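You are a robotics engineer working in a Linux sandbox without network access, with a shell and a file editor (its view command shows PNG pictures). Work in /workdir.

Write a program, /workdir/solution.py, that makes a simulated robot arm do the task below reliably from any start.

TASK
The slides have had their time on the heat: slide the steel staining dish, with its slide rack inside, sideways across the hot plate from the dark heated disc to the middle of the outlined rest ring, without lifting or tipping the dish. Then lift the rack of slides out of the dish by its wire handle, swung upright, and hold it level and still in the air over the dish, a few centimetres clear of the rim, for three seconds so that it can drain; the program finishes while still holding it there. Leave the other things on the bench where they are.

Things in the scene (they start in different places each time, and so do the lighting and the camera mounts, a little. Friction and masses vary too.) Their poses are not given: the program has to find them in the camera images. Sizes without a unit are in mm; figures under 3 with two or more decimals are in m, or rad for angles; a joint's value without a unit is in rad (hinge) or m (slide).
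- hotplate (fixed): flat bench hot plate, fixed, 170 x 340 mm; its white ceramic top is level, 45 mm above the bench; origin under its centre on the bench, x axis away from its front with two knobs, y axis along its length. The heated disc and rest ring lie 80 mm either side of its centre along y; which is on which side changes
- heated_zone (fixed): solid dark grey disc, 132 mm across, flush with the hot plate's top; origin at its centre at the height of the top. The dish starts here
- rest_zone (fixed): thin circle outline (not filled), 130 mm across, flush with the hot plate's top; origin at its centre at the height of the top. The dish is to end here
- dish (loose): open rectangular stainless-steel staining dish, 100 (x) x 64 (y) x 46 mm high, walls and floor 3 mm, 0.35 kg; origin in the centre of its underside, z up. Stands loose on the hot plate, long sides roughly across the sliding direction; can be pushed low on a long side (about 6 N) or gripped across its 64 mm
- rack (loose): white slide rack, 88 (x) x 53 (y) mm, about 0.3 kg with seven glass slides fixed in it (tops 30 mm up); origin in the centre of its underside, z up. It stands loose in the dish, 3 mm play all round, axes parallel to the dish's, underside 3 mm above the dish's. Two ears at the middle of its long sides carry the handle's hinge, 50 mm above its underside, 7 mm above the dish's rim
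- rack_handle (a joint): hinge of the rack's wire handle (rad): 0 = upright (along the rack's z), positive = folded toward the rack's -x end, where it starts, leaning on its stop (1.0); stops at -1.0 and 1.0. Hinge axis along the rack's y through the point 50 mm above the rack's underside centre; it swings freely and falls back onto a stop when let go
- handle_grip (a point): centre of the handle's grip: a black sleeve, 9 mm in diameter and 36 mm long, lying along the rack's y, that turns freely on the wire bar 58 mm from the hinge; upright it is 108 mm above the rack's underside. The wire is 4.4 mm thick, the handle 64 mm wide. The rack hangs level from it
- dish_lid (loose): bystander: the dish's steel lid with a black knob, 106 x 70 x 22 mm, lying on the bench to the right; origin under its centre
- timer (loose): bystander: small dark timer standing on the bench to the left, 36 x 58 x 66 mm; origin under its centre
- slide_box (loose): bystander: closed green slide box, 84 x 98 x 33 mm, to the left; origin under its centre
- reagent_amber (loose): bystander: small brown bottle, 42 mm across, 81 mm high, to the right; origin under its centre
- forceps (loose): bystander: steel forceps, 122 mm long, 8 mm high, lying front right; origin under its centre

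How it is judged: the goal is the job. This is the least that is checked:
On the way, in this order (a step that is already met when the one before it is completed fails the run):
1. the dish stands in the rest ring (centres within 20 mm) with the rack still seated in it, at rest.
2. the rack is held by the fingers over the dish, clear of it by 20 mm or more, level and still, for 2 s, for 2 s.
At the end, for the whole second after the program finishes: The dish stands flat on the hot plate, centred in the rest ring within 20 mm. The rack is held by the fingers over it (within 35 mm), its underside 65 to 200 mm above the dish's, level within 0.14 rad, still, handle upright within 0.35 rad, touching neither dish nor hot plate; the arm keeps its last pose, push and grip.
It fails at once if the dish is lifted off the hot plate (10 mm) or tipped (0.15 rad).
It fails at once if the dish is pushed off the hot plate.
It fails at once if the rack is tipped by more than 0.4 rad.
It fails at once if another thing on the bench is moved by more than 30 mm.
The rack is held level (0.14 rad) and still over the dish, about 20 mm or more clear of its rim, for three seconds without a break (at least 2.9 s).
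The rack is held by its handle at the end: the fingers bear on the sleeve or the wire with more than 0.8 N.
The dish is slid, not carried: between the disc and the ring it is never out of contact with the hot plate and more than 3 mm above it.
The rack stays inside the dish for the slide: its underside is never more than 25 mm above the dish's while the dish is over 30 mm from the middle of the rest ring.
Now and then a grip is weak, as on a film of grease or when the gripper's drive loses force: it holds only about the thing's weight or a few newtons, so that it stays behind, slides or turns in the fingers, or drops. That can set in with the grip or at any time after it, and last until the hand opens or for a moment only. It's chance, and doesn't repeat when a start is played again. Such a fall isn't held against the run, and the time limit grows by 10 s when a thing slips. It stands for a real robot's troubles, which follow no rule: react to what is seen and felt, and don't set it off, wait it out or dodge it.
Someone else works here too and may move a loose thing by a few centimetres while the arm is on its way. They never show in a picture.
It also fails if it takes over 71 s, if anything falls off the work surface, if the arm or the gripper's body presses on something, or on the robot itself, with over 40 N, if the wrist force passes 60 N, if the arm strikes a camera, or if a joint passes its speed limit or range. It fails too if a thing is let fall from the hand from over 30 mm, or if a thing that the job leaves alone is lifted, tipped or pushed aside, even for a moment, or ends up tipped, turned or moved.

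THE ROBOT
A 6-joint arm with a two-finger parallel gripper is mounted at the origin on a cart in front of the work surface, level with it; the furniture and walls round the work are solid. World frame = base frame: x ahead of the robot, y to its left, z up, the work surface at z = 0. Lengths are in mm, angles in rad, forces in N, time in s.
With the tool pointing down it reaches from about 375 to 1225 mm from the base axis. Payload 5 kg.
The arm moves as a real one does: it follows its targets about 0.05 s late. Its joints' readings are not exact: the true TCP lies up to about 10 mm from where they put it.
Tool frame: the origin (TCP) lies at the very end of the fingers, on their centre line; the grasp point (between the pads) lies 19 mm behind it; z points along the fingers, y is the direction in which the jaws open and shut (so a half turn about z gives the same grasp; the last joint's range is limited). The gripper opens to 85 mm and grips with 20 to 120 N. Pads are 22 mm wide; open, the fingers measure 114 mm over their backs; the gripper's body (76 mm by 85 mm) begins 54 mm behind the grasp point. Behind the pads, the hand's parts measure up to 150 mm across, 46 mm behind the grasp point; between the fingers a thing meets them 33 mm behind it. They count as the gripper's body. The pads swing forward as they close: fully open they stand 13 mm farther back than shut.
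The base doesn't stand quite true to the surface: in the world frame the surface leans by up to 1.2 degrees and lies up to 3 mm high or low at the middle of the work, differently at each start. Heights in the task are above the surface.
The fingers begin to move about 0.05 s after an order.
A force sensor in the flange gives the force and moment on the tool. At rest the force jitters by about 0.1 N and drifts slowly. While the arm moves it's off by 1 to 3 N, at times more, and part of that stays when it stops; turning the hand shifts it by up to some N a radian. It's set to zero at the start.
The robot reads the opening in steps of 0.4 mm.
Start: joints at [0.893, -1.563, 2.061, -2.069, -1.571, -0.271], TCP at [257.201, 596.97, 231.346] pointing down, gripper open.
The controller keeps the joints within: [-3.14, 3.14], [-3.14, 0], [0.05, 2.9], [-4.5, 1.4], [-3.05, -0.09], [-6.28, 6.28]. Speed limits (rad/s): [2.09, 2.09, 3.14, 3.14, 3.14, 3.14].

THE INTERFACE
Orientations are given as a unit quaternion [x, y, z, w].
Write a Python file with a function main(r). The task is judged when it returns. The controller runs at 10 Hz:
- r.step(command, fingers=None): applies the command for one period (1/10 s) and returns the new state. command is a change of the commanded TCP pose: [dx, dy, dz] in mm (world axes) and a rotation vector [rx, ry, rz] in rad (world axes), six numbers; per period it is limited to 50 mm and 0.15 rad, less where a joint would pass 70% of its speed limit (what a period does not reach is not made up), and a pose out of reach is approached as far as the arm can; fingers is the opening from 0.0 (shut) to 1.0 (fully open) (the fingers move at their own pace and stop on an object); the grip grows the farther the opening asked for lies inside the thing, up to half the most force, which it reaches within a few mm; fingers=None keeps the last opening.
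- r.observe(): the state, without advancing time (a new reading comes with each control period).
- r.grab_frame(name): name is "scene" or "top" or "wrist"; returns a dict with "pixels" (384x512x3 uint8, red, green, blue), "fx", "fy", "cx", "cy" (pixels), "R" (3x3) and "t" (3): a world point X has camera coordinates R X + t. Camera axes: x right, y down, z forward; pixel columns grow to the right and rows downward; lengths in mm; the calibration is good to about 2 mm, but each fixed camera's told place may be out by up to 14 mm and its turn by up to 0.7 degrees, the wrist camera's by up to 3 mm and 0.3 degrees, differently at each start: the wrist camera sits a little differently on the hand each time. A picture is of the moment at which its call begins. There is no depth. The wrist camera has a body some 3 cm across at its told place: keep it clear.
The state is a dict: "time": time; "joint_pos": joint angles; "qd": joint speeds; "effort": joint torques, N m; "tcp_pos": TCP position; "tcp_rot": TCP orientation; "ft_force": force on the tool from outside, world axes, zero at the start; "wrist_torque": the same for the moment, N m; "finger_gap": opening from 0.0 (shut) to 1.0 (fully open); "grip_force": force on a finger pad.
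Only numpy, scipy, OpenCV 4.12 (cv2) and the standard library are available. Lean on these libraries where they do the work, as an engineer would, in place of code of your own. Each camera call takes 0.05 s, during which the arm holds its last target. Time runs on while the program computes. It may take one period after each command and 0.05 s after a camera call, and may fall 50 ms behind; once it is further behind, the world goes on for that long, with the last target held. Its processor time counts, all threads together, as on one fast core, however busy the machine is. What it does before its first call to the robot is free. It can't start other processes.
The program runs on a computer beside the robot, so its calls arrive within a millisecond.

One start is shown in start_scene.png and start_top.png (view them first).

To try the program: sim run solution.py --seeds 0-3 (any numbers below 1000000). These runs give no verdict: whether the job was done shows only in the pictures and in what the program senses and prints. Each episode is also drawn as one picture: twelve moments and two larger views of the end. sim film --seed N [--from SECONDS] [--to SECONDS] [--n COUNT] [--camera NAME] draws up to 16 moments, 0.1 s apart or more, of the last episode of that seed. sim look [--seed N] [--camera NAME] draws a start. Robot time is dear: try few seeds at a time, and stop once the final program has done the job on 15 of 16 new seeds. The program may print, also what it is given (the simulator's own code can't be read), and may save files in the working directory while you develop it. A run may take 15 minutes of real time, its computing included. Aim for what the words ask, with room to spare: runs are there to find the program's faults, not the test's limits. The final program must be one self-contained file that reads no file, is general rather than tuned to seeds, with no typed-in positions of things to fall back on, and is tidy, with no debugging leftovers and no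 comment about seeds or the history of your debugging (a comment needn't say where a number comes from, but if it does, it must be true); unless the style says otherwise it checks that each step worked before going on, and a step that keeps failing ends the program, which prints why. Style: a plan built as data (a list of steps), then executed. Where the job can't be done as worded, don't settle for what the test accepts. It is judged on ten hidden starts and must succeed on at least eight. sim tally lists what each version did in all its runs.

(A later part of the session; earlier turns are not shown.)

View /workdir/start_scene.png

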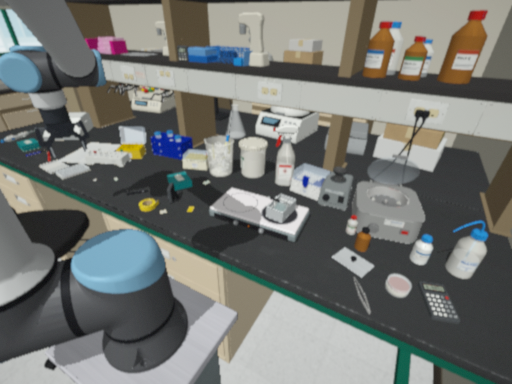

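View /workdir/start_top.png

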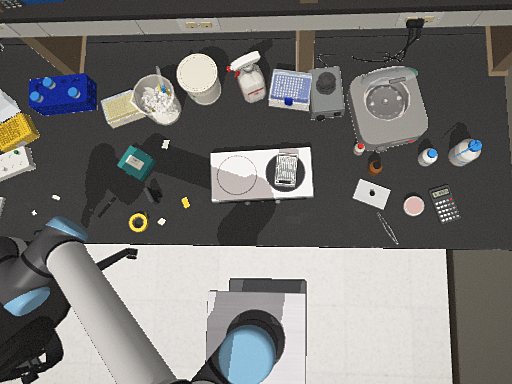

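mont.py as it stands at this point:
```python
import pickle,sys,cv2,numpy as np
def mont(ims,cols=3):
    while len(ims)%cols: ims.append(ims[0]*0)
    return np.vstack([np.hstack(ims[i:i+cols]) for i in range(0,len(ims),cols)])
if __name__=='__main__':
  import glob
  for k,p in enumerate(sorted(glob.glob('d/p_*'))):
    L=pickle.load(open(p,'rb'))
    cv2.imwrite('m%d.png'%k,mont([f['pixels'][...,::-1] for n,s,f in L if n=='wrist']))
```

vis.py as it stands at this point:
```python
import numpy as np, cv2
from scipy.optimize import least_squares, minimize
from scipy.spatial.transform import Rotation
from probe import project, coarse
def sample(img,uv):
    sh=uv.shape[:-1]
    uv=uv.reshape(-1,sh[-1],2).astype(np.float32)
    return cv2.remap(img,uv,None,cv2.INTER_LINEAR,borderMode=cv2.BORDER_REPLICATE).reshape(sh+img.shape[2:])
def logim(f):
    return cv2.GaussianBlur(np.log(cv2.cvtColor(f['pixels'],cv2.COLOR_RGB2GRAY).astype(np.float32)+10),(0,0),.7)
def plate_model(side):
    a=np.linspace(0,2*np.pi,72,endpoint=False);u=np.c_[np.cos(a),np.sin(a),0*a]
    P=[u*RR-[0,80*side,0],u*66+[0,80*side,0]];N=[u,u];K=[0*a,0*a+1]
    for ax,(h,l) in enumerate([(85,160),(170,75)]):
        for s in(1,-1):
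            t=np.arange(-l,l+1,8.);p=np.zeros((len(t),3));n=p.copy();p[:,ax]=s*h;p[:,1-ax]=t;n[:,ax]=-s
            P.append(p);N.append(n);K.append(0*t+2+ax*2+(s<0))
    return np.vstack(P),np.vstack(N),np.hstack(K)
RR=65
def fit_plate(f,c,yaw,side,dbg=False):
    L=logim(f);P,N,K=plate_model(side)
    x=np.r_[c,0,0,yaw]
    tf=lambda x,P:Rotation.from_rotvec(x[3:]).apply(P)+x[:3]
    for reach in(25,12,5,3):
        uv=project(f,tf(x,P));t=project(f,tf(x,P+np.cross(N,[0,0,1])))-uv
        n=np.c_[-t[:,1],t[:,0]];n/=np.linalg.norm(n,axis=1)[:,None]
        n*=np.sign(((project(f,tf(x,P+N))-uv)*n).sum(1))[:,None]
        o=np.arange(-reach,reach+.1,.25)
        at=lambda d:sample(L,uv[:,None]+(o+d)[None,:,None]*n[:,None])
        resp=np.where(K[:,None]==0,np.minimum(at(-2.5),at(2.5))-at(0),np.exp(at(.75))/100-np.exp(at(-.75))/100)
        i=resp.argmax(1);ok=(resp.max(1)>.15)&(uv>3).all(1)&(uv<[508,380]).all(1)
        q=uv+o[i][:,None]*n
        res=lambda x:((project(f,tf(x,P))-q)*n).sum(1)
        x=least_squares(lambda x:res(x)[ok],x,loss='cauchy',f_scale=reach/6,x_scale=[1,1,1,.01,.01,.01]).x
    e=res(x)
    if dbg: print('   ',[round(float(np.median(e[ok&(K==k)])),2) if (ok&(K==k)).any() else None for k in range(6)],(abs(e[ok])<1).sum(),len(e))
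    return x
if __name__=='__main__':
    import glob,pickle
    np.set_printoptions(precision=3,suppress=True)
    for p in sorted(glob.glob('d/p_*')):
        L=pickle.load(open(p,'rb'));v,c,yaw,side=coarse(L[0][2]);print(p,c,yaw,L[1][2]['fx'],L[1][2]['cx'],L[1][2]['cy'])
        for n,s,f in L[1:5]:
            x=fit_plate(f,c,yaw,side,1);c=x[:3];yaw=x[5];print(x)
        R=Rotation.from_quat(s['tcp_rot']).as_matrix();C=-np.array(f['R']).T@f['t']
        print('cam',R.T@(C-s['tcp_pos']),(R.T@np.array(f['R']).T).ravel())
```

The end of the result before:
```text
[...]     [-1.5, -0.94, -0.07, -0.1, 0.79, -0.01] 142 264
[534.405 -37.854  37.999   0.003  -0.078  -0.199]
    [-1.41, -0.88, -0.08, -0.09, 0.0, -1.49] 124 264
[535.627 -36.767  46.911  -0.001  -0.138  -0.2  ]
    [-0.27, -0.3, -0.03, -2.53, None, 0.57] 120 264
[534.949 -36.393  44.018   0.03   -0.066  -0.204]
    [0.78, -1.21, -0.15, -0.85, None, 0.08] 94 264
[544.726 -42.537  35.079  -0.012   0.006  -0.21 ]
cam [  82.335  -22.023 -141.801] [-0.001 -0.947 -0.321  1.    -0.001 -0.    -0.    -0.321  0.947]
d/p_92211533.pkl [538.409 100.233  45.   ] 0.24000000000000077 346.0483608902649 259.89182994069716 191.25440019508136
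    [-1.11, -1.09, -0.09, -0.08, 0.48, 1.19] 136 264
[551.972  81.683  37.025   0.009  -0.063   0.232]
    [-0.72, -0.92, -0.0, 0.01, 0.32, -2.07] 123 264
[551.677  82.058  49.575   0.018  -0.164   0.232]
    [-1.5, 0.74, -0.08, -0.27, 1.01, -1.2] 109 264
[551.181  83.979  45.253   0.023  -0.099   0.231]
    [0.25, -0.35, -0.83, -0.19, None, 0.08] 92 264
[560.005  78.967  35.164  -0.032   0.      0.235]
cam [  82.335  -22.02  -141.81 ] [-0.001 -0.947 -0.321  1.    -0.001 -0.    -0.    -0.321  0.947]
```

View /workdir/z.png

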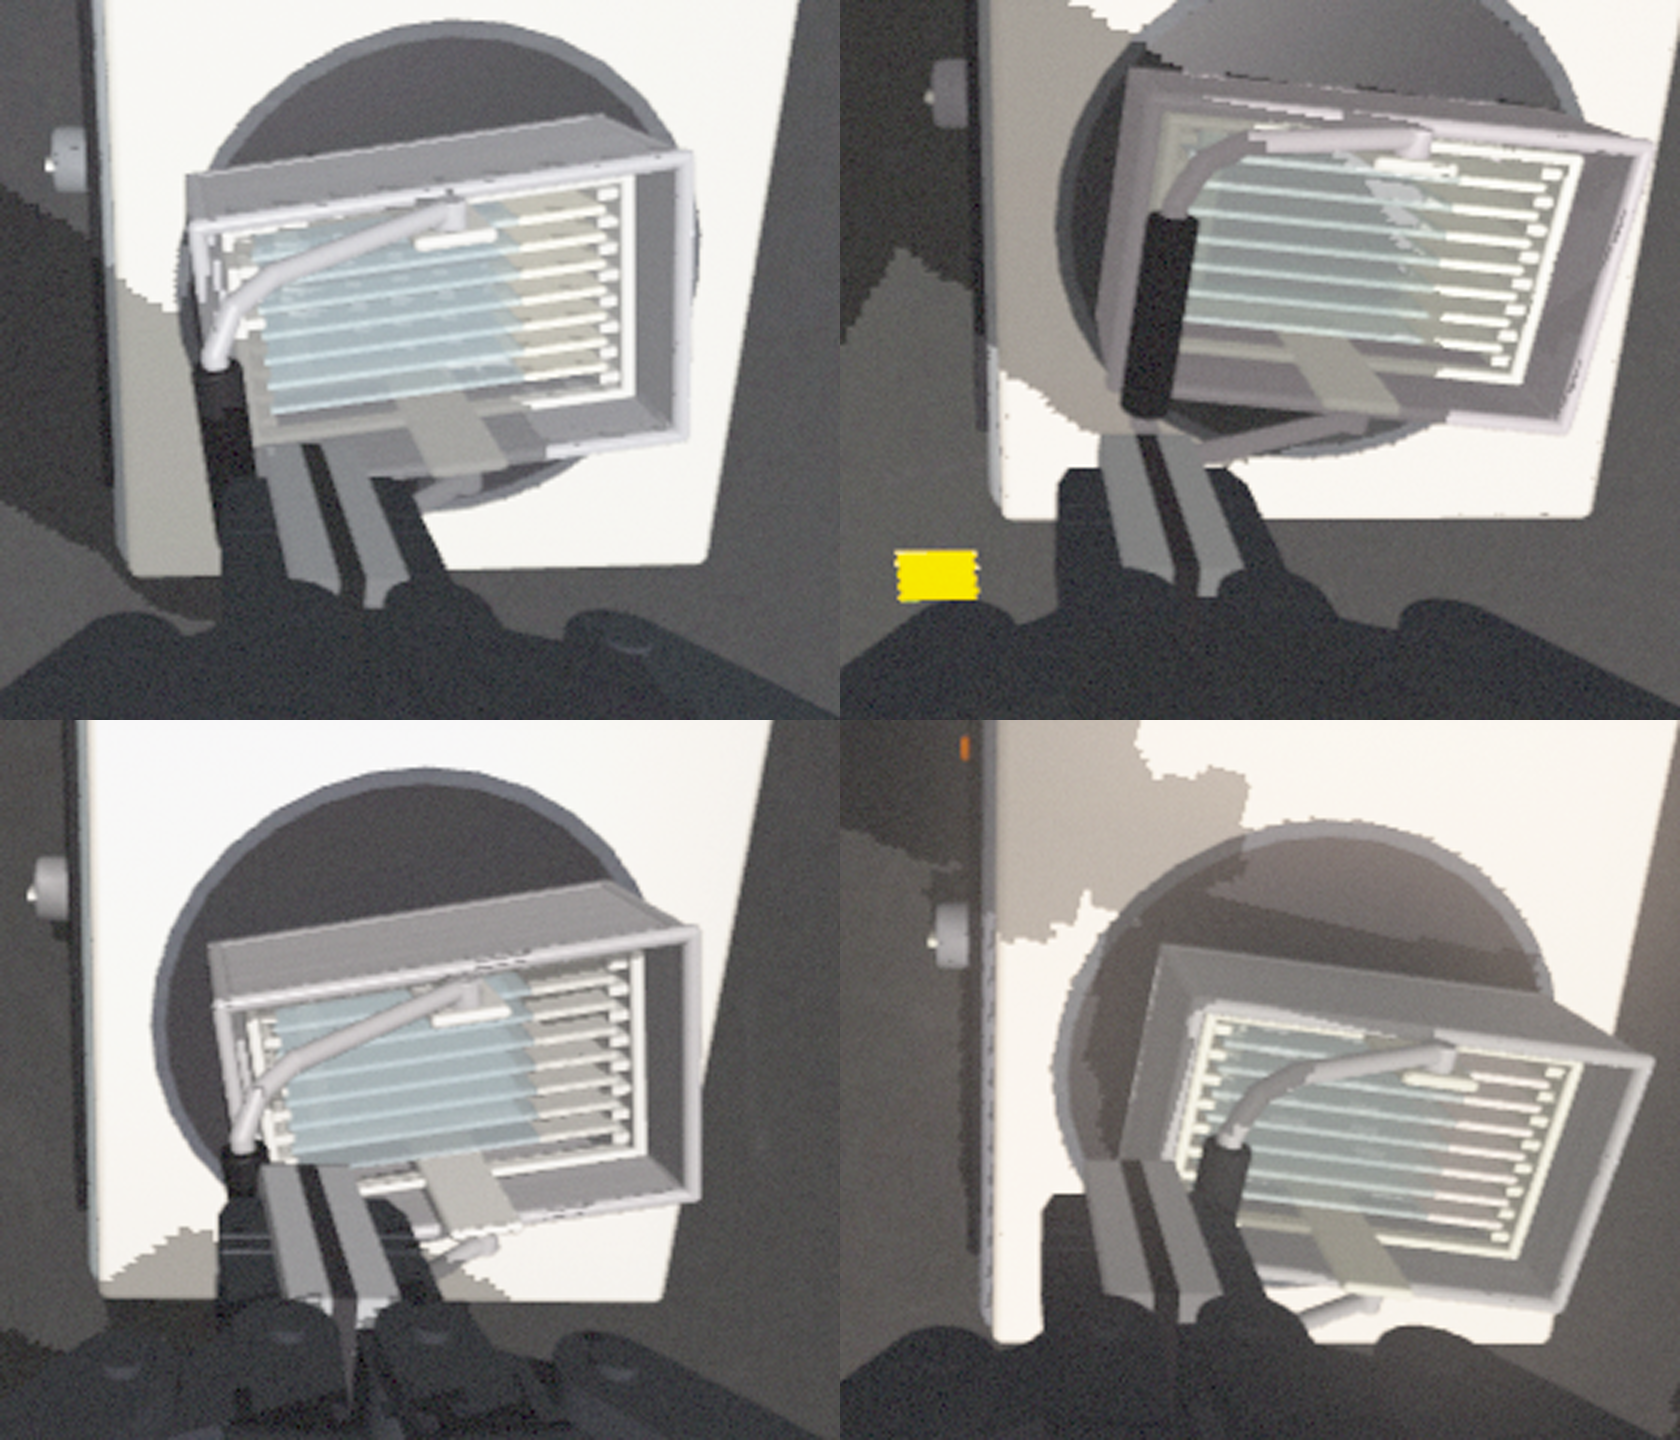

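```bash
cd /workdir; cat > cal.py <<'E'
from vis import *
import glob,pickle
np.set_printoptions(precision=3,suppress=True,linewidth=150)
def model(side,d):
    a=np.linspace(0,2*np.pi,72,endpoint=False);u=np.c_[np.cos(a),np.sin(a),0*a]
    P=[u*d[0]-[0,80*side,0],u*d[1]+[0,80*side,0]];N=[u,u];K=[0*a,0*a+1]
    for ax,(h,l) in enumerate([(d[2],152),(d[3],72)]):
        for s in(1,-1):
            t=np.arange(-l,l+1,8.);p=np.zeros((len(t),3));n=p.copy();p[:,ax]=s*h;p[:,1-ax]=t;n[:,ax]=-s
            P.append(p);N.append(n);K.append(0*t+2+ax*2+(s<0))
    return np.vstack(P),np.vstack(N),np.hstack(K)
def tf(x,P): return Rotation.from_rotvec(x[3:6]).apply(P)+x[:3]
def pr(f,x,P):
    f=dict(f);f['fx']*=1+x[13];f['fy']*=1+x[13]
    C=tf(x,P)+np.array(f['R']).T@x[10:13]
    uv=project(f,C);c=np.array([f['cx'],f['cy']]);r2=((uv-c)**2).sum(1)[:,None]/346**2
    return c+(uv-c)*(1+x[14]*r2)
for p in sorted(glob.glob('d/p_*')):
    Lg=pickle.load(open(p,'rb'));v,c,yaw,side=coarse(Lg[0][2])
    fs=[f for n,s,f in Lg[1:6]]
    x=fit_plate(fs[0],c,yaw,side);x[3:5]=0
    x=np.r_[x,64,66,82,167,0,0,0,0,0]
    for reach in(14,8,5,3,3):
        obs=[]
        for f in fs:
            L=logim(f);P,N,K=model(side,x[6:10])
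            uv=pr(f,x,P);t=pr(f,x,P+np.cross(N,[0,0,1]))-uv
            n=np.c_[-t[:,1],t[:,0]];n/=np.linalg.norm(n,axis=1)[:,None]
            n*=np.sign(((pr(f,x,P+N)-uv)*n).sum(1))[:,None]
            o=np.arange(-reach,reach+.1,.125)
            at=lambda d:sample(L,uv[:,None]+(o+d)[None,:,None]*n[:,None])
            resp=np.where(K[:,None]==0,np.minimum(at(-2.5),at(2.5))-(at(.5)+at(-.5))/2,np.exp(at(.75))/100-np.exp(at(-.75))/100)
            i=resp.argmax(1);ok=(resp.max(1)>.15)&(uv>3).all(1)&(uv<[508,380]).all(1)
            obs.append((f,uv+o[i][:,None]*n,n,ok))
        def res(x):
            P=model(side,x[6:10])[0]
            return [((pr(f,x,P)-q)*n).sum(1)[ok] for f,q,n,ok in obs]
        x=least_squares(lambda x:np.r_[np.hstack(res(x)),x[10:13]/3,x[13]*50],x,loss='cauchy',f_scale=reach/6,x_scale='jac').x
    print(x,[round(float(np.median(abs(e))),2) for e in res(x)])
    print([np.median(((pr(f,x,P)-q)*n).sum(1)[ok&(K==k)]).round(2).item() for f,q,n,ok in obs[:1] for k in range(6)])
E
python3 cal.py
```

```text
[543.332 -17.165  54.03    0.015  -0.012   0.071  64.99   65.747  80.017 164.939   0.419   1.783   0.257   0.005  -0.017] [0.64, 0.35, 0.38, 0.37, 0.29]
[0.26, -0.89, 0.47, -0.89, 0.36, -1.09]
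[570.615  68.106  51.644   0.007  -0.035   0.181  65.126  65.864  80.189 165.255  -0.033   0.115   0.039   0.004  -0.012] [0.49, 0.26, 0.36, 0.26, 0.27]
[0.17, -0.25, 0.5, -0.49, 0.14, -0.99]
[541.805 -37.937  48.857   0.014  -0.019  -0.2    65.021  65.813  80.22  165.037   0.99    2.612   0.224   0.003  -0.016] [0.37, 0.25, 0.26, 0.26, 0.19]
[0.07, -0.51, 0.25, -0.25, 0.36, -0.23]
[557.654  81.633  49.919   0.004   0.001   0.232  64.99   65.915  80.104 164.943  -2.052   1.371   0.261   0.004  -0.019] [0.53, 0.36, 0.35, 0.25, 0.31]
[0.13, -0.52, 0.73, -0.64, 0.38, -0.3]
```

```bash
cd /workdir; sed -i 's/\[(85,160),(170,75)\]/[(80,152),(165,72)]/' vis.py; cat > dishfit.py <<'E'
from vis import *
def rectify(f,img,c,R,z,half,step):
    K=np.array([[f['fx'],0,f['cx']],[0,f['fy'],f['cy']],[0,0,1]]);Rc=np.array(f['R'])
    o=c+R@[-half[0],-half[1],z]
    H=K@np.c_[Rc@R[:,0]*step,Rc@R[:,1]*step,Rc@o+f['t']]
    return cv2.warpPerspective(img,H,(int(2*half[0]/step)+1,int(2*half[1]/step)+1),flags=cv2.INTER_LINEAR|cv2.WARP_INVERSE_MAP,borderMode=cv2.BORDER_REPLICATE)
def search(f,L,c,R0,yaws,reach,step):
    best=None;m=np.array([54,36.]);cam=-np.array(f['R']).T@f['t']
    for a in yaws:
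        R=R0@Rotation.from_euler('z',a).as_matrix();eye=R.T@(cam-c)
        S=0
        for z,lines in ((45,[(0,s*h,30) for s in(1,-1) for h in(50,47)]+[(1,s*h,48) for s in(1,-1) for h in(32,29)]),
                        (0,[(ax,s*h,l) for ax,h,l in((0,50,32),(1,32,50)) for s in(1,-1) if s*eye[ax]>h+3])):
            im=rectify(f,L,c,R,z,m+reach,step)
            g=[np.tanh(abs(cv2.Sobel(im,-1,1-ax,ax))/(8*step*.06)) for ax in(0,1)]
            for ax in(0,1):
                T=np.zeros((int(2*m[1]/step)+1,int(2*m[0]/step)+1),np.float32)
                for k,p,l in lines:
                    if k==ax:
                        (T.T if ax==0 else T)[round((m[ax]+p)/step),round((m[1-ax]-l)/step):round((m[1-ax]+l)/step)+1]=step
                if T.any(): S=S+cv2.matchTemplate(g[ax]-g[1-ax],T,cv2.TM_CCORR)
        _,v,_,ij=cv2.minMaxLoc(S)
        if best is None or v>best[0]: best=(v,c+R@np.r_[np.array(ij)*step-reach,0],a)
    return best
if __name__=='__main__':
    import glob,pickle,time
    from mont import mont
    np.set_printoptions(precision=3,suppress=True);ims=[]
    for p in sorted(glob.glob('d/p_*')):
        Lg=pickle.load(open(p,'rb'));v,c,yaw,side=coarse(Lg[0][2])
        for n,s,f in Lg[1:5]:
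            x=fit_plate(f,c,yaw,side,0);c=x[:3];yaw=x[5];R0=Rotation.from_rotvec(x[3:]).as_matrix()
            L=logim(f);t=time.process_time()
            v,d,a=search(f,L,c+R0@[0,80*side,0],R0,np.arange(-.6,.61,.04),50,1.)
            v2,d,a=search(f,L,d,R0,a+np.arange(-.04,.041,.01),4,.5)
            print(x,round(v),round(v2),R0.T@(d-c),round(a,3),round(time.process_time()-t,2))
            R=R0@Rotation.from_euler('z',a).as_matrix()
            if s is Lg[2][1] or s is Lg[4][1]:
              for z in(33,45):
                im=rectify(f,(255*(f['pixels'][...,::-1]/255)**.6).astype('uint8'),d,R,z,(60,42),.3).copy()
                if z==45: cv2.rectangle(im,(33,33),(367,247),(0,0,255),1)
                else: cv2.rectangle(im,(53,52),(347,228),(0,255,0),1)
                ims.append(im)
    cv2.imwrite('z.png',mont(ims,4))
E
python3 dishfit.py
```

View /workdir/z.png

```text
[541.915 -16.691  53.989   0.014  -0.008   0.071] 465 463 [ -9.211 -74.569   0.   ] 0.11 0.12
[541.331 -17.889  54.104   0.012  -0.013   0.072] 432 419 [ -9.654 -75.121  -0.   ] 0.12 0.11
[541.476 -17.943  54.08    0.013  -0.013   0.071] 411 392 [ -9.654 -75.121  -0.   ] 0.12 0.12
[543.047 -18.868  58.05    0.027   0.012   0.075] 401 400 [ -8.9   -73.015  -0.   ] 0.11 0.11
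[570.75   68.913  51.885   0.005  -0.03    0.181] 469 454 [ -2.794 -78.152  -0.   ] -0.11 0.12
[570.501  67.82   52.085   0.004  -0.035   0.182] 417 423 [ -3.295 -78.092   0.   ] -0.12 0.1
[570.656  67.853  51.955   0.006  -0.034   0.181] 436 438 [ -2.302 -78.212  -0.   ] -0.12 0.1
[570.696  67.911  51.868   0.003  -0.023   0.182] 370 387 [ -0.821 -78.41    0.   ] -0.13 0.12
[539.368 -37.816  49.609   0.013  -0.013  -0.199] 500 481 [  3.201 -81.003   0.   ] 0.16 0.12
[538.9   -38.524  49.098   0.009  -0.018  -0.199] 432 408 [  3.27  -81.498  -0.   ] 0.17 0.11
[538.999 -38.445  48.939   0.011  -0.015  -0.199] 412 408 [  2.947 -82.568  -0.   ] 0.17 0.1
[542.261 -40.653  49.87    0.016  -0.009  -0.199] 429 418 [  4.918 -82.23    0.   ] 0.17 0.1
[555.999  84.161  49.88    0.002   0.006   0.232] 532 527 [  4.109 -83.517  -0.   ] -0.12 0.12
[555.541  83.143  49.614  -0.001   0.001   0.233] 523 520 [  4.67  -83.081  -0.   ] -0.13 0.11
[555.663  83.159  49.437   0.001   0.004   0.233] 528 521 [  4.087 -83.524   0.   ] -0.14 0.11
[555.917  79.948  51.151   0.      0.025   0.234] 456 455 [  5.105 -83.607  -0.   ] -0.14 0.11
```

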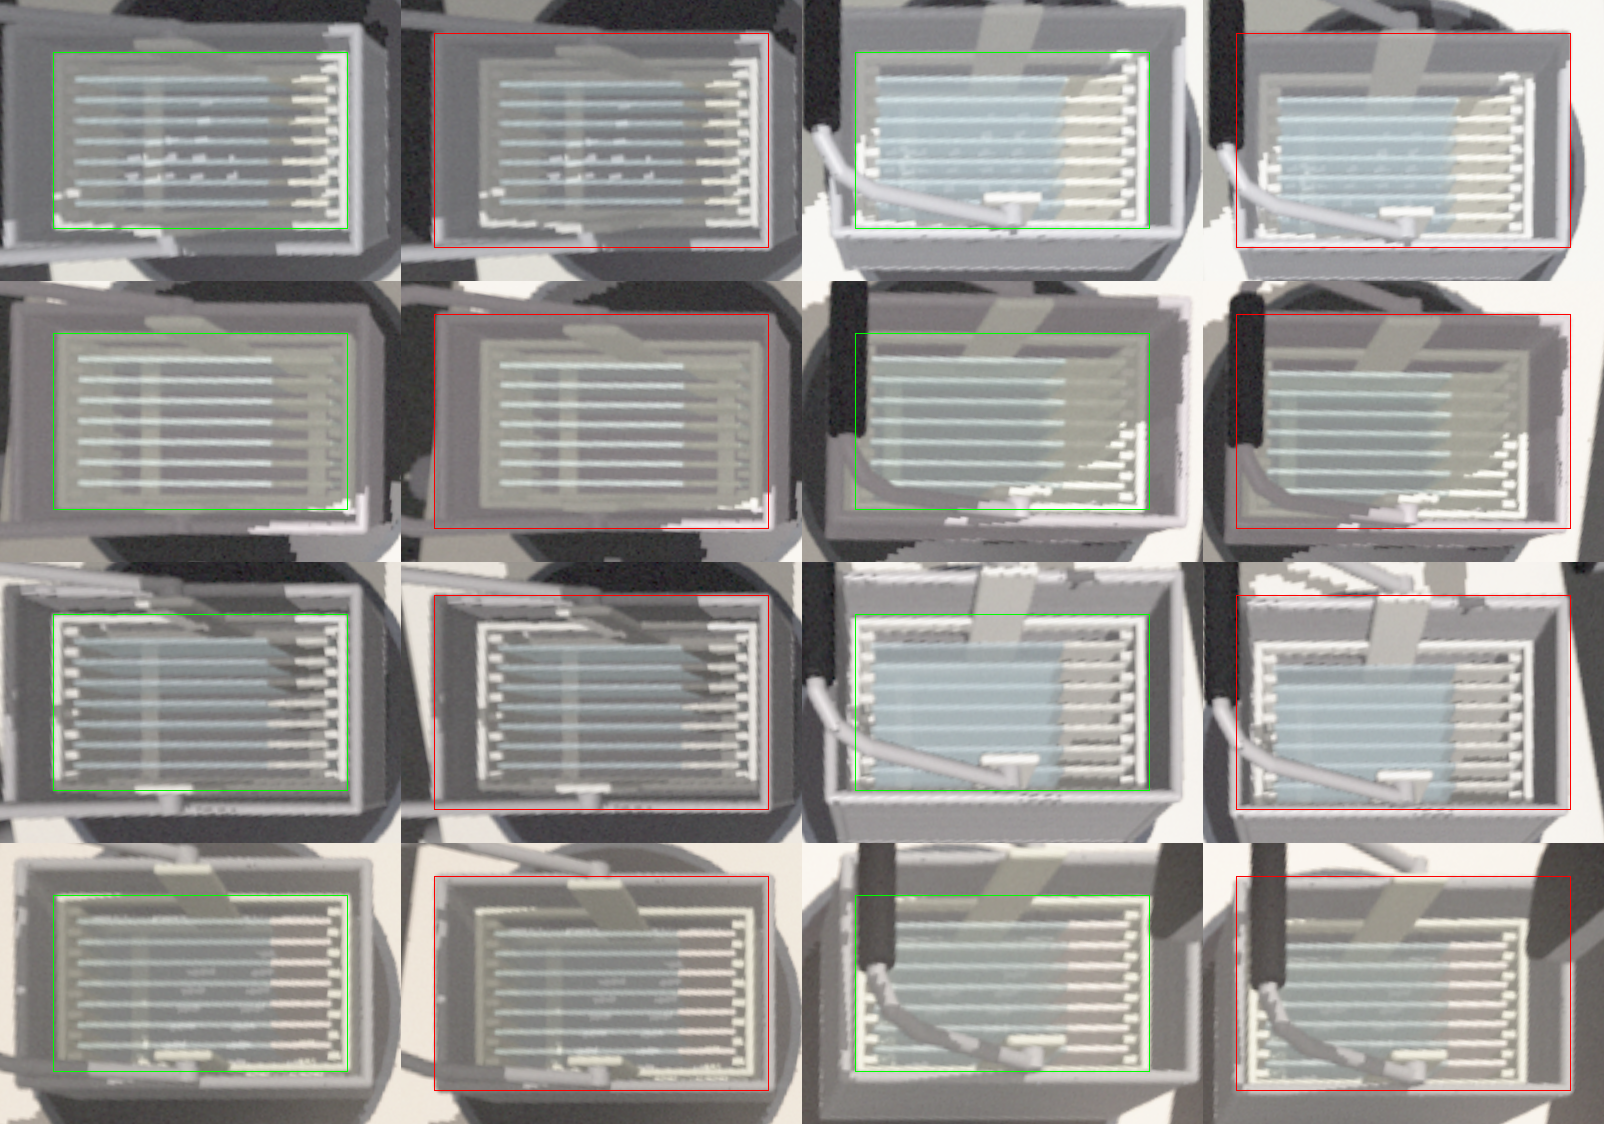

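```bash
cd /workdir; cat > solution.py <<'E'
"""Slide the staining dish into the rest ring, then hold its rack over it to drain.

The job is the list PLAN at the end of the file. Each step acts, checks its own result
and raises StepFailed if the check fails; the plan says how to recover and where to resume.
Lengths are in mm, angles in rad, forces in N, times in s.
"""
from dataclasses import dataclass
from typing import Callable, NamedTuple, Optional

import cv2
import numpy as np
from scipy.optimize import least_squares
from scipy.spatial.transform import Rotation

PERIOD = 0.1

# Hot plate
PLATE_HEIGHT = 45.0
PLATE_HALF = (85.0, 170.0)
CERAMIC_HALF = (80.0, 165.0)
ZONE_OFFSET = 80.0
DISC_RADIUS = 66.0
RING_RADIUS = 65.0

# Dish and rack; heights are above the dish's underside
DISH_HALF = (50.0, 32.0)
DISH_WALL = 3.0
RIM_HEIGHT = 45.0
SLIDE_TOPS = 33.0
SLIDE_PITCH = 6.2
SLIDE_HALF_LENGTH = 37.0
RACK_SEAT = 3.0
HINGE_HEIGHT = 53.0
HANDLE_LENGTH = 58.0
HANDLE_STOP = 1.0
SLEEVE_RADIUS = 4.5
SLEEVE_HALF_LENGTH = 18.0

# Gripper
FULL_OPENING = 85.0
GRASP_DEPTH = 19.0
PAD_HALF_WIDTH = 11.0

# Choices
SURVEY_HEIGHT = 200.0
HOVER_HEIGHT = 115.0
DISH_GRIP_HEIGHT = 12.0
DISH_GRIP_OFFSET = 17.0   # along the dish, away from the folded handle
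SLIDE_PRESS = 3.0         # keeps the gripped dish down on the plate
RING_TOLERANCE = 8.0
HANDLE_OPENING = 36.0
SWING_SLACK = 1.5         # rise during the swing, so that the handle is never pushed down
DRAIN_HEIGHT = 82.0       # of the rack's underside
DRAIN_TIME = 3.6
SLIP_LIMIT = 3.0


class StepFailed(Exception):
    """A step's check did not pass."""


def require(condition, reason):
    if not condition:
        raise StepFailed(reason)


# ---------------------------------------------------------------- geometry

class Pose(NamedTuple):
    pos: np.ndarray
    rot: Rotation

    def to_world(self, points):
        return self.rot.apply(points) + self.pos

    def to_local(self, points):
        return self.rot.apply(points - self.pos, inverse=True)

    def moved(self, x=0.0, y=0.0, z=0.0, turn=0.0):
        """This pose shifted along its own axes, then turned about its own z."""
        return Pose(self.to_world([x, y, z]), self.rot * Rotation.from_euler("z", turn))

    def tool_down(self):
        """The tool pose here that points along -z, with the camera on the +x side."""
        return Pose(self.pos, self.rot * Rotation.from_euler("x", np.pi))


def blend(start, end, share):
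    turn = (end.rot * start.rot.inv()).as_rotvec()
    return Pose(start.pos + share * (end.pos - start.pos),
                Rotation.from_rotvec(share * turn) * start.rot)


def smooth_shares(seconds):
    """Progress from 0 to 1, one value a period, starting and ending gently."""
    count = max(2, int(np.ceil(seconds / PERIOD)))
    return 0.5 - 0.5 * np.cos(np.pi * np.arange(1, count + 1) / count)


def sleeve_place(fold):
    """The sleeve's (x, z) over the seated rack's centre, for a handle angle."""
    return -HANDLE_LENGTH * np.sin(fold), HINGE_HEIGHT + HANDLE_LENGTH * np.cos(fold)


# ---------------------------------------------------------------- vision

class Picture:
    """A grey camera frame with its projection; side_error corrects the camera's told place."""

    def __init__(self, frame, side_error=0.0):
        self.grey = cv2.cvtColor(frame["pixels"], cv2.COLOR_RGB2GRAY).astype(np.float32)
        self.log = cv2.GaussianBlur(np.log(self.grey + 10), (0, 0), 0.7)
        lens = np.array([[frame["fx"], 0, frame["cx"]], [0, frame["fy"], frame["cy"]], [0, 0, 1]])
        rot, shift = np.asarray(frame["R"]), np.asarray(frame["t"]) + [side_error, 0, 0]
        self.matrix = lens @ np.c_[rot, shift]
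        self.eye = -rot.T @ shift

    def project(self, points):
        rays = points @ self.matrix[:, :3].T + self.matrix[:, 3]
        return rays[..., :2] / rays[..., 2:]

    def rectify(self, image, pose, half, cell):
        """Resample an image on the xy plane of a pose: columns along x, rows along y."""
        axes = pose.rot.as_matrix() * cell
        corner = pose.to_world([-half[0], -half[1], 0])
        warp = self.matrix @ np.vstack([np.c_[axes[:, :2], corner], [0, 0, 1]])
        size = tuple(round(2 * h / cell) + 1 for h in half)
        return cv2.warpPerspective(image, warp, size, borderMode=cv2.BORDER_REPLICATE,
                                   flags=cv2.INTER_LINEAR | cv2.WARP_INVERSE_MAP)


def sample(image, pixels):
    return cv2.remap(image, pixels.astype(np.float32), None, cv2.INTER_LINEAR,
                     borderMode=cv2.BORDER_REPLICATE)


def grid(half, cell):
    """The x and y of every cell of a rectified patch."""
    return np.meshgrid(*(np.linspace(-h, h, round(2 * h / cell) + 1) for h in half))


def best_match(score_map, guess, turns, reach, cell):
    """The best (score, pose) of score_map(pose, reach, cell) over turns and shifts of a guess."""
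    found = []
    for turn in turns:
        pose = guess.moved(turn=turn)
        _, score, _, place = cv2.minMaxLoc(score_map(pose, np.array(reach), cell))
        found.append((score, pose.moved(*(np.array(place) * cell - reach))))
    return max(found, key=lambda match: match[0])


def match_plate(picture):
    """Rough (score, pose, side of the disc along y) of the hot plate, from the top camera."""
    half, cell = np.array(PLATE_HALF) + (15, 18), 4.0
    x, y = grid(half, cell)
    image = np.minimum(picture.grey, 160)
    in_reach = Pose(np.array([700.0, 0.0, PLATE_HEIGHT]), Rotation.identity())
    found = []
    for side in (1, -1):
        from_disc = np.hypot(x, y - side * ZONE_OFFSET)
        template = ((abs(x) < CERAMIC_HALF[0]) & (abs(y) < CERAMIC_HALF[1])
                    & (from_disc > DISC_RADIUS)).astype(np.float32)
        template[from_disc < DISH_HALF[0]] = 0.5

        def score_map(pose, reach, cell):
            return cv2.matchTemplate(picture.rectify(image, pose, half + reach, cell),
                                     template, cv2.TM_CCOEFF_NORMED)

        found.append((*best_match(score_map, in_reach, np.arange(-0.6, 0.61, 0.04),
                                  (320, 400), cell), side))
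    return max(found, key=lambda match: match[0])


def plate_outline(side):
    """Points on the plate's markings, their normals toward white, and which are on the ring."""
    angles = np.linspace(0, 2 * np.pi, 72, endpoint=False)
    spokes = np.c_[np.cos(angles), np.sin(angles), 0 * angles]
    to_disc = np.array([0, side * ZONE_OFFSET, 0])
    points, normals = [RING_RADIUS * spokes - to_disc, DISC_RADIUS * spokes + to_disc], [spokes] * 2
    for axis in (0, 1):
        along = np.arange(8 - CERAMIC_HALF[1 - axis], CERAMIC_HALF[1 - axis] - 7, 8)
        for outward in (np.eye(3)[axis], -np.eye(3)[axis]):
            points.append(CERAMIC_HALF[axis] * outward + np.outer(along, np.eye(3)[1 - axis]))
            normals.append(np.tile(-outward, (len(along), 1)))
    points = np.vstack(points)
    return points, np.vstack(normals), np.arange(len(points)) < len(angles)


def fit_plate(picture, guess, side):
    """(share of the outline found, full pose) of the plate's top, from a wrist picture."""
    points, normals, on_ring = plate_outline(side)

    def pixels(params, local=points):
        return picture.project(Pose(params[:3], Rotation.from_rotvec(params[3:])).to_world(local))

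    params = np.r_[guess.pos, guess.rot.as_rotvec()]
    for reach in (32, 20, 10, 5, 3):
        expected = pixels(params)
        tangent = pixels(params, points + np.cross(normals, [0, 0, 1])) - expected
        across = tangent[:, ::-1] * [-1, 1] / np.linalg.norm(tangent, axis=1, keepdims=True)
        across *= np.sign(((pixels(params, points + normals) - expected) * across).sum(1))[:, None]
        offsets = np.arange(-reach, reach + 0.1, 0.25)

        def profile(shift):
            return sample(picture.log, expected[:, None] + (offsets + shift)[:, None] * across[:, None])

        dark_line = np.minimum(profile(-2.5), profile(2.5)) - profile(0)
        edge = (np.exp(profile(0.75)) - np.exp(profile(-0.75))) / 100
        response = np.where(on_ring[:, None], dark_line, edge)
        seen = expected + offsets[response.argmax(1)][:, None] * across
        usable = response.max(1) > 0.15

        def misfit(params):
            return ((pixels(params) - seen) * across).sum(1)[usable]

        level_prior = 3.0 * reach
        params = least_squares(lambda p: np.r_[misfit(p), level_prior * p[3:5]], params,
                               loss="cauchy", f_scale=reach / 6, x_scale="jac").x
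    share = (abs(misfit(params)) < 1.5).sum() / len(points)
    return share, Pose(params[:3], Rotation.from_rotvec(params[3:]))


def edge_score(picture, edges, pose, reach, cell):
    """Mean edge strength along a model's edges, for each shift of the pose.

    edges maps a height to a list of (axis across the edge, place on that axis, half length).
    """
    half = np.array(DISH_HALF) + 4
    coords = grid(half, cell)
    total, cells = 0.0, 0.0
    for height, lines in edges.items():
        patch = picture.rectify(picture.log, pose.moved(z=height), half + reach, cell)
        slopes = [np.tanh(abs(cv2.Sobel(patch, -1, 1 - axis, axis)) / (0.5 * cell)) for axis in (0, 1)]
        for axis in {line[0] for line in lines}:
            mask = sum((abs(coords[axis] - place) < cell / 2) & (abs(coords[1 - axis]) <= length)
                       for across, place, length in lines if across == axis).astype(np.float32)
            total = total + cv2.matchTemplate(slopes[axis] - slopes[1 - axis], mask, cv2.TM_CCORR)
            cells += mask.sum()
    return total / cells


def match_dish(picture, guess, reach, max_turn):
    """(score, pose) of the dish, from its rim and the foot of the walls facing the camera."""
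    eye = guess.to_local(picture.eye)
    walls = [(axis, sign) for axis in (0, 1) for sign in (1, -1)]
    edges = {
        RIM_HEIGHT: [(axis, sign * (DISH_HALF[axis] - inset), DISH_HALF[1 - axis] - 2)
                     for axis, sign in walls for inset in (0, DISH_WALL)],
        0.0: [(axis, sign * DISH_HALF[axis], DISH_HALF[1 - axis])
              for axis, sign in walls if sign * eye[axis] > DISH_HALF[axis] + 10],
    }

    def score_map(pose, reach, cell):
        return edge_score(picture, edges, pose, reach, cell)

    _, rough = best_match(score_map, guess, np.arange(-max_turn, max_turn + 0.01, 0.04),
                          (reach, reach), 1.0)
    return best_match(score_map, rough, np.linspace(-0.03, 0.03, 7), (3, 3), 0.5)


def match_slides(picture, dish):
    """(score, pose) of the seated rack from its seven slides; only y and the turn are precise."""
    half, cell = np.array([SLIDE_HALF_LENGTH, 25.0]), 0.5
    _, y = grid(half, cell)
    template = sum(np.exp(-(y - k * SLIDE_PITCH) ** 2) for k in range(-3, 4)).astype(np.float32)

    def score_map(pose, reach, cell):
        patch = picture.rectify(picture.log, pose.moved(z=SLIDE_TOPS), half + reach, cell)
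        ridges = np.tanh((patch - cv2.blur(patch, (1, 9))) / 0.05)
        return cv2.matchTemplate(ridges, template, cv2.TM_CCOEFF_NORMED)

    return best_match(score_map, dish, np.linspace(-0.08, 0.08, 17), (0, 4.5), cell)


def match_sleeve(picture, rack):
    """(score, handle angle, pose of the sleeve), trying the handle on both of its stops."""
    half, cell = np.array([SLEEVE_RADIUS + 3, SLEEVE_HALF_LENGTH + 3]), 0.5
    x, y = grid(half, cell)
    template = ((abs(x) > SLEEVE_RADIUS) | (abs(y) > SLEEVE_HALF_LENGTH + 1)).astype(np.float32)
    image = np.minimum(picture.log, np.log(70))

    def score_map(pose, reach, cell):
        patch = picture.rectify(image.astype(np.float32), pose, half + reach, cell)
        return cv2.matchTemplate(patch, template, cv2.TM_CCOEFF_NORMED)

    found = []
    for fold in (HANDLE_STOP, -HANDLE_STOP):
        x, z = sleeve_place(fold)
        score, sleeve = best_match(score_map, rack.moved(x=x, z=z), [0.0], (7, 5), cell)
        found.append((score, fold, sleeve))
    return max(found, key=lambda match: match[0])


def match_pad_seam(picture, tool):
    """(contrast, apparent offset along the tool's y) of the dark seam between the shut pads."""
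    offsets = np.arange(-9, 9.01, 0.1)
    y, z = np.meshgrid(offsets, np.arange(-26.0, -5.0))
    points = tool.to_world(np.c_[np.full(y.size, PAD_HALF_WIDTH), y.ravel(), z.ravel()])
    profile = sample(picture.log, picture.project(points).reshape(*y.shape, 2)).mean(0)
    flank = 30
    seam = np.convolve(profile, np.ones(15) / 15, "same")[flank:-flank]
    contrast = np.minimum(profile[:-2 * flank], profile[2 * flank:]) - seam
    weights = np.maximum(contrast - 0.5 * contrast.max(), 1e-9)
    return contrast.max(), np.average(offsets[flank:-flank], weights=weights)


# ---------------------------------------------------------------- robot

class Arm:
    """Keeps the commanded pose and the latest readings."""

    def __init__(self, robot):
        self.robot = robot
        self.state = robot.observe()
        self.target = self.pose
        self.force_zero = np.zeros(3)
        self.camera_error = 0.0

    @property
    def pose(self):
        return Pose(np.array(self.state["tcp_pos"]), Rotation.from_quat(self.state["tcp_rot"]))

    @property
    def force(self):
        return np.array(self.state["ft_force"]) - self.force_zero

    @property
    def gap(self):
        return self.state["finger_gap"] * FULL_OPENING

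    def step(self, target, opening=None):
        command = np.r_[target.pos - self.target.pos, (target.rot * self.target.rot.inv()).as_rotvec()]
        self.state = self.robot.step(command, None if opening is None else opening / FULL_OPENING)
        self.target = target

    def wait(self, seconds, opening=None):
        for _ in range(round(seconds / PERIOD)):
            self.step(self.target, opening)

    def move(self, end, speed=250.0, opening=None, check=None):
        """Go straight to a pose at a mean speed, calling check after each period."""
        start = self.target
        seconds = max(np.linalg.norm(end.pos - start.pos) / speed,
                      (end.rot * start.rot.inv()).magnitude() / 0.85, 0.4)
        for share in smooth_shares(seconds):
            self.step(blend(start, end, share), opening)
            if check:
                check()

    def set_fingers(self, opening):
        """Order an opening and wait until the fingers stop."""
        self.wait(0.2, opening)
        for _ in range(15):
            before = self.gap
            self.wait(PERIOD)
            if abs(self.gap - before) < 0.5:
                break

    def zero_force(self):
        self.wait(0.3)
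        self.force_zero = np.array(self.state["ft_force"])

    def require_free(self):
        require(np.linalg.norm(self.force) < 9, "the hand met something on its way down")

    def look(self, settle=0.2):
        self.wait(settle)
        return Picture(self.robot.grab_frame("wrist"), self.camera_error)


@dataclass
class Job:
    """The arm, and what is known of the scene in the arm's own frame."""
    arm: Arm
    plate: Optional[Pose] = None
    disc_side: int = 0
    dish: Optional[Pose] = None
    fold: float = HANDLE_STOP
    hinge: Optional[Pose] = None   # on the plate, under the hinge of the seated rack
    swing: float = HANDLE_STOP     # the handle's angle while it is held

    @property
    def ring(self):
        return self.plate.moved(y=-self.disc_side * ZONE_OFFSET)

    @property
    def ring_error(self):
        return np.linalg.norm(self.dish.pos - self.ring.pos)

    def see_dish(self, reach=60.0, max_turn=0.6):
        """Update the dish's pose; return the picture and how far the dish was from the last pose."""
        picture = self.arm.look()
        score, dish = match_dish(picture, self.dish, reach, max_turn)
        print('dish', score, self.plate.to_local(dish.pos), (self.plate.rot.inv()*dish.rot).as_rotvec()[2]) #DBG
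        require(score > 0.3, "the dish is not to be seen")
        change = np.linalg.norm(dish.pos - self.dish.pos)
        change += DISH_HALF[0] * (dish.rot * self.dish.rot.inv()).magnitude()
        self.dish = dish
        return picture, change


# ---------------------------------------------------------------- steps

def find_plate(job):
    score, job.plate, job.disc_side = match_plate(Picture(job.arm.robot.grab_frame("top")))
    print('plate', score, job.plate.pos, job.disc_side) #DBG
    require(score > 0.55, "the hot plate is not to be seen from above")


def calibrate_camera(job):
    arm = job.arm
    arm.move(job.plate.moved(x=10, z=SURVEY_HEIGHT).tool_down(), speed=280, opening=0)
    arm.camera_error = 0.0
    contrast, offset = match_pad_seam(arm.look(), arm.pose)
    print('seam', contrast, offset) #DBG
    require(contrast > 0.2 and abs(offset) < 5, "the seam between the pads is not to be seen")
    arm.camera_error = offset


def survey_plate(job):
    job.arm.move(job.plate.moved(z=SURVEY_HEIGHT).tool_down(), opening=FULL_OPENING)
    job.arm.set_fingers(FULL_OPENING)
    share, plate = fit_plate(job.arm.look(0), job.plate, job.disc_side)
    print('fit', share, plate.pos, plate.rot.as_rotvec()) #DBG
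    require(share > 0.5, "the plate's markings do not fit the wrist picture")
    job.plate = plate
    job.dish = plate.moved(y=job.disc_side * ZONE_OFFSET)
    job.see_dish()


def dish_grip(job, dish, height):
    return dish.moved(x=np.sign(job.fold) * DISH_GRIP_OFFSET, z=height).tool_down()


def hover_over_dish(job):
    """Stand over the dish, and look again until it is where it was last seen."""
    for _ in range(4):
        job.arm.move(job.dish.moved(z=HOVER_HEIGHT).tool_down(), speed=150, opening=FULL_OPENING)
        picture, change = job.see_dish()
        if change < 5:
            score, job.fold, _ = match_sleeve(picture, job.dish)
            print('sleeve', score, job.fold) #DBG
            return
    raise StepFailed("the dish is not seen twice in one place")


def grip_dish(job):
    arm = job.arm
    arm.zero_force()
    arm.move(dish_grip(job, job.dish, 65), speed=90, check=arm.require_free)
    _, change = job.see_dish(reach=40.0, max_turn=0.2)
    require(change < 6, "the dish has been moved")
    arm.move(dish_grip(job, job.dish, DISH_GRIP_HEIGHT), speed=45, check=arm.require_free)
    arm.zero_force()
    arm.set_fingers(2 * DISH_HALF[1] - 4)
    require(abs(arm.gap - 2 * DISH_HALF[1]) < 3, "the fingers did not close on the dish's sides")


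def slide_dish(job):
    """Draw the gripped dish to the ring, adjusting the height to keep it lightly pressed down."""
    arm = job.arm
    start, end = arm.target, dish_grip(job, job.ring, DISH_GRIP_HEIGHT)
    up = job.plate.rot.apply([0, 0, 1])
    rise = 0.0
    for share in [0] * 3 + list(smooth_shares(max(1.0, job.ring_error / 40))) + [1] * 2:
        rise += np.clip(0.015 * (arm.force @ up - SLIDE_PRESS), -0.3, 0.3)
        pose = blend(start, end, share)
        job.dish = Pose(blend(job.dish, job.ring, 0).pos, job.dish.rot)
        arm.step(Pose(pose.pos + rise * up, pose.rot))
        require(np.linalg.norm(arm.force) < 30, "the dish does not slide freely")
    print('rise', rise) #DBG
    job.dish = job.ring


def leave_dish(job):
    arm = job.arm
    arm.set_fingers(FULL_OPENING)
    height = job.plate.to_local(arm.target.pos)[2]
    arm.move(arm.target.moved(z=height - HOVER_HEIGHT), speed=120)


def release_dish(job):
    leave_dish(job)
    require(job.arm.gap > FULL_OPENING - 3, "the fingers did not open")


def handle_view(job):
    x, _ = sleeve_place(job.fold)
    return job.dish.moved(x=0.5 * x, y=-15, z=HOVER_HEIGHT + 5, turn=np.pi / 2).tool_down()


def check_dish_in_ring(job):
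    job.arm.move(handle_view(job), speed=150, opening=FULL_OPENING)
    job.see_dish()
    require(job.ring_error < RING_TOLERANCE, f"the dish is {job.ring_error:.0f} mm off the ring's middle")


def find_handle(job):
    picture = job.arm.look(0)
    seated, rack = match_slides(picture, job.dish)
    score, job.fold, sleeve = match_sleeve(picture, rack)
    x, z = sleeve_place(job.fold)
    job.hinge = rack.moved(x=rack.to_local(sleeve.pos)[0] - x)
    print('handle', seated, score, job.fold, job.dish.to_local(job.hinge.pos), rack.to_local(sleeve.pos), (job.dish.rot.inv()*rack.rot).as_rotvec()[2]) #DBG
    require(seated > 0.3, "the rack is not seated in the dish")
    require(score > 0.55, "the handle is not on either of its stops")


def handle_grip(job, fold, rise=0.0):
    """The tool pose that holds the sleeve at a handle angle; upright is centred on the dish."""
    share = 1 - fold / job.fold
    x, z = sleeve_place(fold)
    base = blend(job.hinge, job.dish, share)
    return base.moved(x=x, z=z - GRASP_DEPTH + share * SWING_SLACK + rise, turn=np.pi / 2).tool_down()


def require_sleeve(arm):
    require(abs(arm.gap - 2 * SLEEVE_RADIUS) < 3, "the sleeve is not between the fingers")


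def grip_handle(job):
    arm = job.arm
    job.swing = job.fold
    arm.move(handle_grip(job, job.fold, rise=35), speed=80, opening=HANDLE_OPENING)
    arm.zero_force()
    arm.look(0) #DBG
    arm.move(handle_grip(job, job.fold), speed=45, check=arm.require_free)
    arm.look(0) #DBG
    arm.set_fingers(14)
    arm.set_fingers(0)
    arm.look(0) #DBG
    require_sleeve(arm)


def swing_handle(job):
    for share in smooth_shares(1.6):
        job.swing = job.fold * (1 - share)
        job.arm.step(handle_grip(job, job.swing))
        require_sleeve(job.arm)
    job.arm.look() #DBG


def lift_rack(job):
    arm = job.arm
    arm.move(handle_grip(job, 0, rise=DRAIN_HEIGHT - RACK_SEAT - SWING_SLACK), speed=40,
             check=lambda: (require_sleeve(arm), arm.look(0)))


def drain_rack(job):
    arm = job.arm
    end = arm.state["time"] + DRAIN_TIME
    while arm.state["time"] < end:
        arm.look(PERIOD)
        require_sleeve(arm)


# ---------------------------------------------------------------- plan

class Step(NamedTuple):
    name: str
    action: Callable
    recover: Optional[Callable] = None   # run after a failure, to make the arm safe
    resume: Optional[str] = None         # where to go on after a failure (default: this step)
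    tries: int = 3


PLAN = [
    Step("find plate", find_plate),
    Step("calibrate camera", calibrate_camera),
    Step("survey plate", survey_plate),
    Step("hover over dish", hover_over_dish),
    Step("grip dish", grip_dish, leave_dish, "hover over dish"),
    Step("slide dish", slide_dish, leave_dish, "hover over dish"),
    Step("release dish", release_dish),
    Step("check dish in ring", check_dish_in_ring, None, "hover over dish"),
    Step("find handle", find_handle, None, "check dish in ring"),
    Step("grip handle", grip_handle, tries=1),
    Step("swing handle", swing_handle, tries=1),
    Step("lift rack", lift_rack, tries=1),
    Step("drain rack", drain_rack, tries=1),
]


def execute(plan, job):
    names = [step.name for step in plan]
    failures = dict.fromkeys(names, 0)
    index = 0
    while index < len(plan):
        step = plan[index]
        print(f"{job.arm.state['time']:5.1f} s  {step.name}") #DBG
        try:
            step.action(job)
            index += 1
        except StepFailed as failure:
            failures[step.name] += 1
            print(f"{job.arm.state['time']:5.1f} s  '{step.name}' failed: {failure}")
            if step.recover:
                step.recover(job)
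            if failures[step.name] >= step.tries:
                print(f"Giving up: '{step.name}' failed {step.tries} times.")
                return
            index = names.index(step.resume or step.name)
    print(f"{job.arm.state['time']:5.1f} s  done: the rack is held over the dish")


def main(r):
    execute(PLAN, Job(Arm(r)))
E
cat > wrap.txt <<'E'

_main=main
def main(r):
    import pickle,time,os
    np.set_printoptions(precision=3,suppress=True,linewidth=150)
    class W:
        S=[];F=[]
        def observe(s): return r.observe()
        def step(s,c,f=None):
            st=r.step(c,f); s.S.append(st); return st
        def grab_frame(s,n):
            f=r.grab_frame(n); s.F.append((n,r.observe(),f)); return f
    w=W()
    try: _main(w)
    finally:
        name='d/r_%d.pkl'%(time.time()*1000%1e9);print(name)
        pickle.dump((w.S,w.F),open(name,'wb'))
E
cat > t.py <<'E'
from solution import *
import glob,pickle,time
np.set_printoptions(precision=3,suppress=True,linewidth=150)
for p in sorted(glob.glob('d/p_*')):
    L=pickle.load(open(p,'rb'));t=time.process_time()
    sc,pl,side=match_plate(Picture(L[0][2]));print(sc,pl.pos,side,time.process_time()-t)
    s=L[6][1];c,o=match_pad_seam(Picture(L[6][2]),Pose(s['tcp_pos'],Rotation.from_quat(s['tcp_rot'])));print('seam',c,o)
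    t=time.process_time();sh,pl=fit_plate(Picture(L[1][2],o),pl,side);print(sh,pl.pos,pl.rot.as_rotvec(),time.process_time()-t)
    for n,s,f in L[1:5]:
        pic=Picture(f,o);t=time.process_time();sc,d=match_dish(pic,pl.moved(y=80*side),60,.6);t=time.process_time()-t
        s2,rk=match_slides(pic,d);s3,fold,sl=match_sleeve(pic,rk)
        print('  ',np.array([sc,t]),pl.to_local(d.pos),round(s2,2),d.to_local(rk.pos),(d.rot.inv()*rk.rot).as_rotvec()[2].round(2),round(s3,2),fold,rk.to_local(sl.pos),round(match_dish(pic,pl.moved(y=-80*side),60,.6)[0],2))
E
python3 t.py
```

```text
0.8234465718269348 [544.605 -18.229  45.   ] -1 0.09974206000000008
seam 1.1720477263132727 1.05989026938914
0.8778625954198473 [541.882 -15.645  53.996] [ 0.014 -0.009  0.071] 0.042877440000000044
   [0.581 0.129] [ -9.211 -74.569  -0.   ] 0.81 [0. 0. 0.] 0.01 0.43 1.0 [-49.305  -0.     84.338] 0.33
   [0.601 0.126] [-10.527 -76.233  -0.   ] 0.77 [0. 0. 0.] 0.0 0.59 1.0 [-48.805  -0.     84.338] 0.26
   [0.577 0.124] [-10.527 -76.233  -0.   ] 0.76 [0. 0. 0.] 0.0 0.59 1.0 [-48.305   0.     84.338] 0.2
   [0.539 0.12 ] [ -7.685 -78.917   0.   ] 0.73 [ 0.01  1.   -0.  ] -0.01 0.87 1.0 [-48.805  -1.     84.338] 0.16
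0.8340162038803101 [565.476  55.274  45.   ] -1 0.0980572500000001
seam 1.2759414990743 0.7756277789314929
0.9465648854961832 [570.652  69.692  51.878] [ 0.005 -0.03   0.182] 0.04403821000000008
   [0.575 0.143] [ -2.794 -78.152  -0.   ] 0.66 [0. 0. 0.] -0.01 0.54 1.0 [-42.305  -0.     84.338] 0.33
   [0.607 0.122] [ -3.911 -79.025   0.   ] 0.78 [0. 0. 0.] 0.01 0.55 1.0 [-47.805   0.     84.338] 0.2
   [0.644 0.114] [ -2.422 -79.204   0.   ] 0.77 [0. 0. 0.] 0.01 0.59 1.0 [-48.805   0.     84.338] 0.32
   [0.475 0.116] [ -2.045 -80.257  -0.   ] 0.78 [-0.005  0.5    0.   ] 0.01 0.76 1.0 [-49.805  -0.5    84.338] 0.16
0.8207395672798157 [550.871 -30.99   45.   ] -1 0.09597857000000021
seam 1.2926901976267495 0.3553595566477935
0.9312977099236641 [539.421 -37.487  49.587] [ 0.013 -0.013 -0.199] 0.03598996000000021
   [0.61  0.138] [  3.206 -81.002   0.   ] 0.77 [0. 0. 0.] 0.0 0.51 1.0 [-48.805  -1.     84.338] 0.32
   [0.593 0.121] [  2.378 -82.149   0.   ] 0.74 [0. 0. 0.] 0.0 0.59 1.0 [-47.805   0.5    84.338] 0.21
   [0.59  0.125] [  2.378 -82.149   0.   ] 0.68 [0. 0. 0.] -0.01 0.55 1.0 [-44.805  -0.     84.338] 0.17
   [0.582 0.135] [  8.358 -84.714   0.   ] 0.67 [ 0.   1.5 -0. ] 0.0 0.79 1.0 [-50.305  -1.5    84.338] 0.17
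0.8456081748008728 [540.407  96.84   45.   ] -1 0.09919345999999951
seam 0.8136109034220373 -1.7513378975935792
0.9236641221374046 [556.442  82.466  49.863] [0.002 0.007 0.232] 0.03963604999999948
   [0.667 0.141] [  4.112 -83.487  -0.   ] 0.71 [-0.005  0.5    0.   ] 0.01 0.87 1.0 [-48.305  -1.     84.338] 0.42
   [0.664 0.148] [  3.547 -83.953  -0.   ] 0.79 [0. 0. 0.] 0.0 0.74 1.0 [-47.805   0.     84.338] 0.25
   [0.656 0.14 ] [  3.482 -84.449  -0.   ] 0.77 [0.  0.5 0. ] 0.0 0.64 1.0 [-47.305  -0.     84.338] 0.24
   [0.583 0.147] [  6.288 -86.288  -0.   ] 0.68 [-0.  1. -0.] 0.0 0.81 1.0 [-48.305  -1.     84.338] 0.23
```

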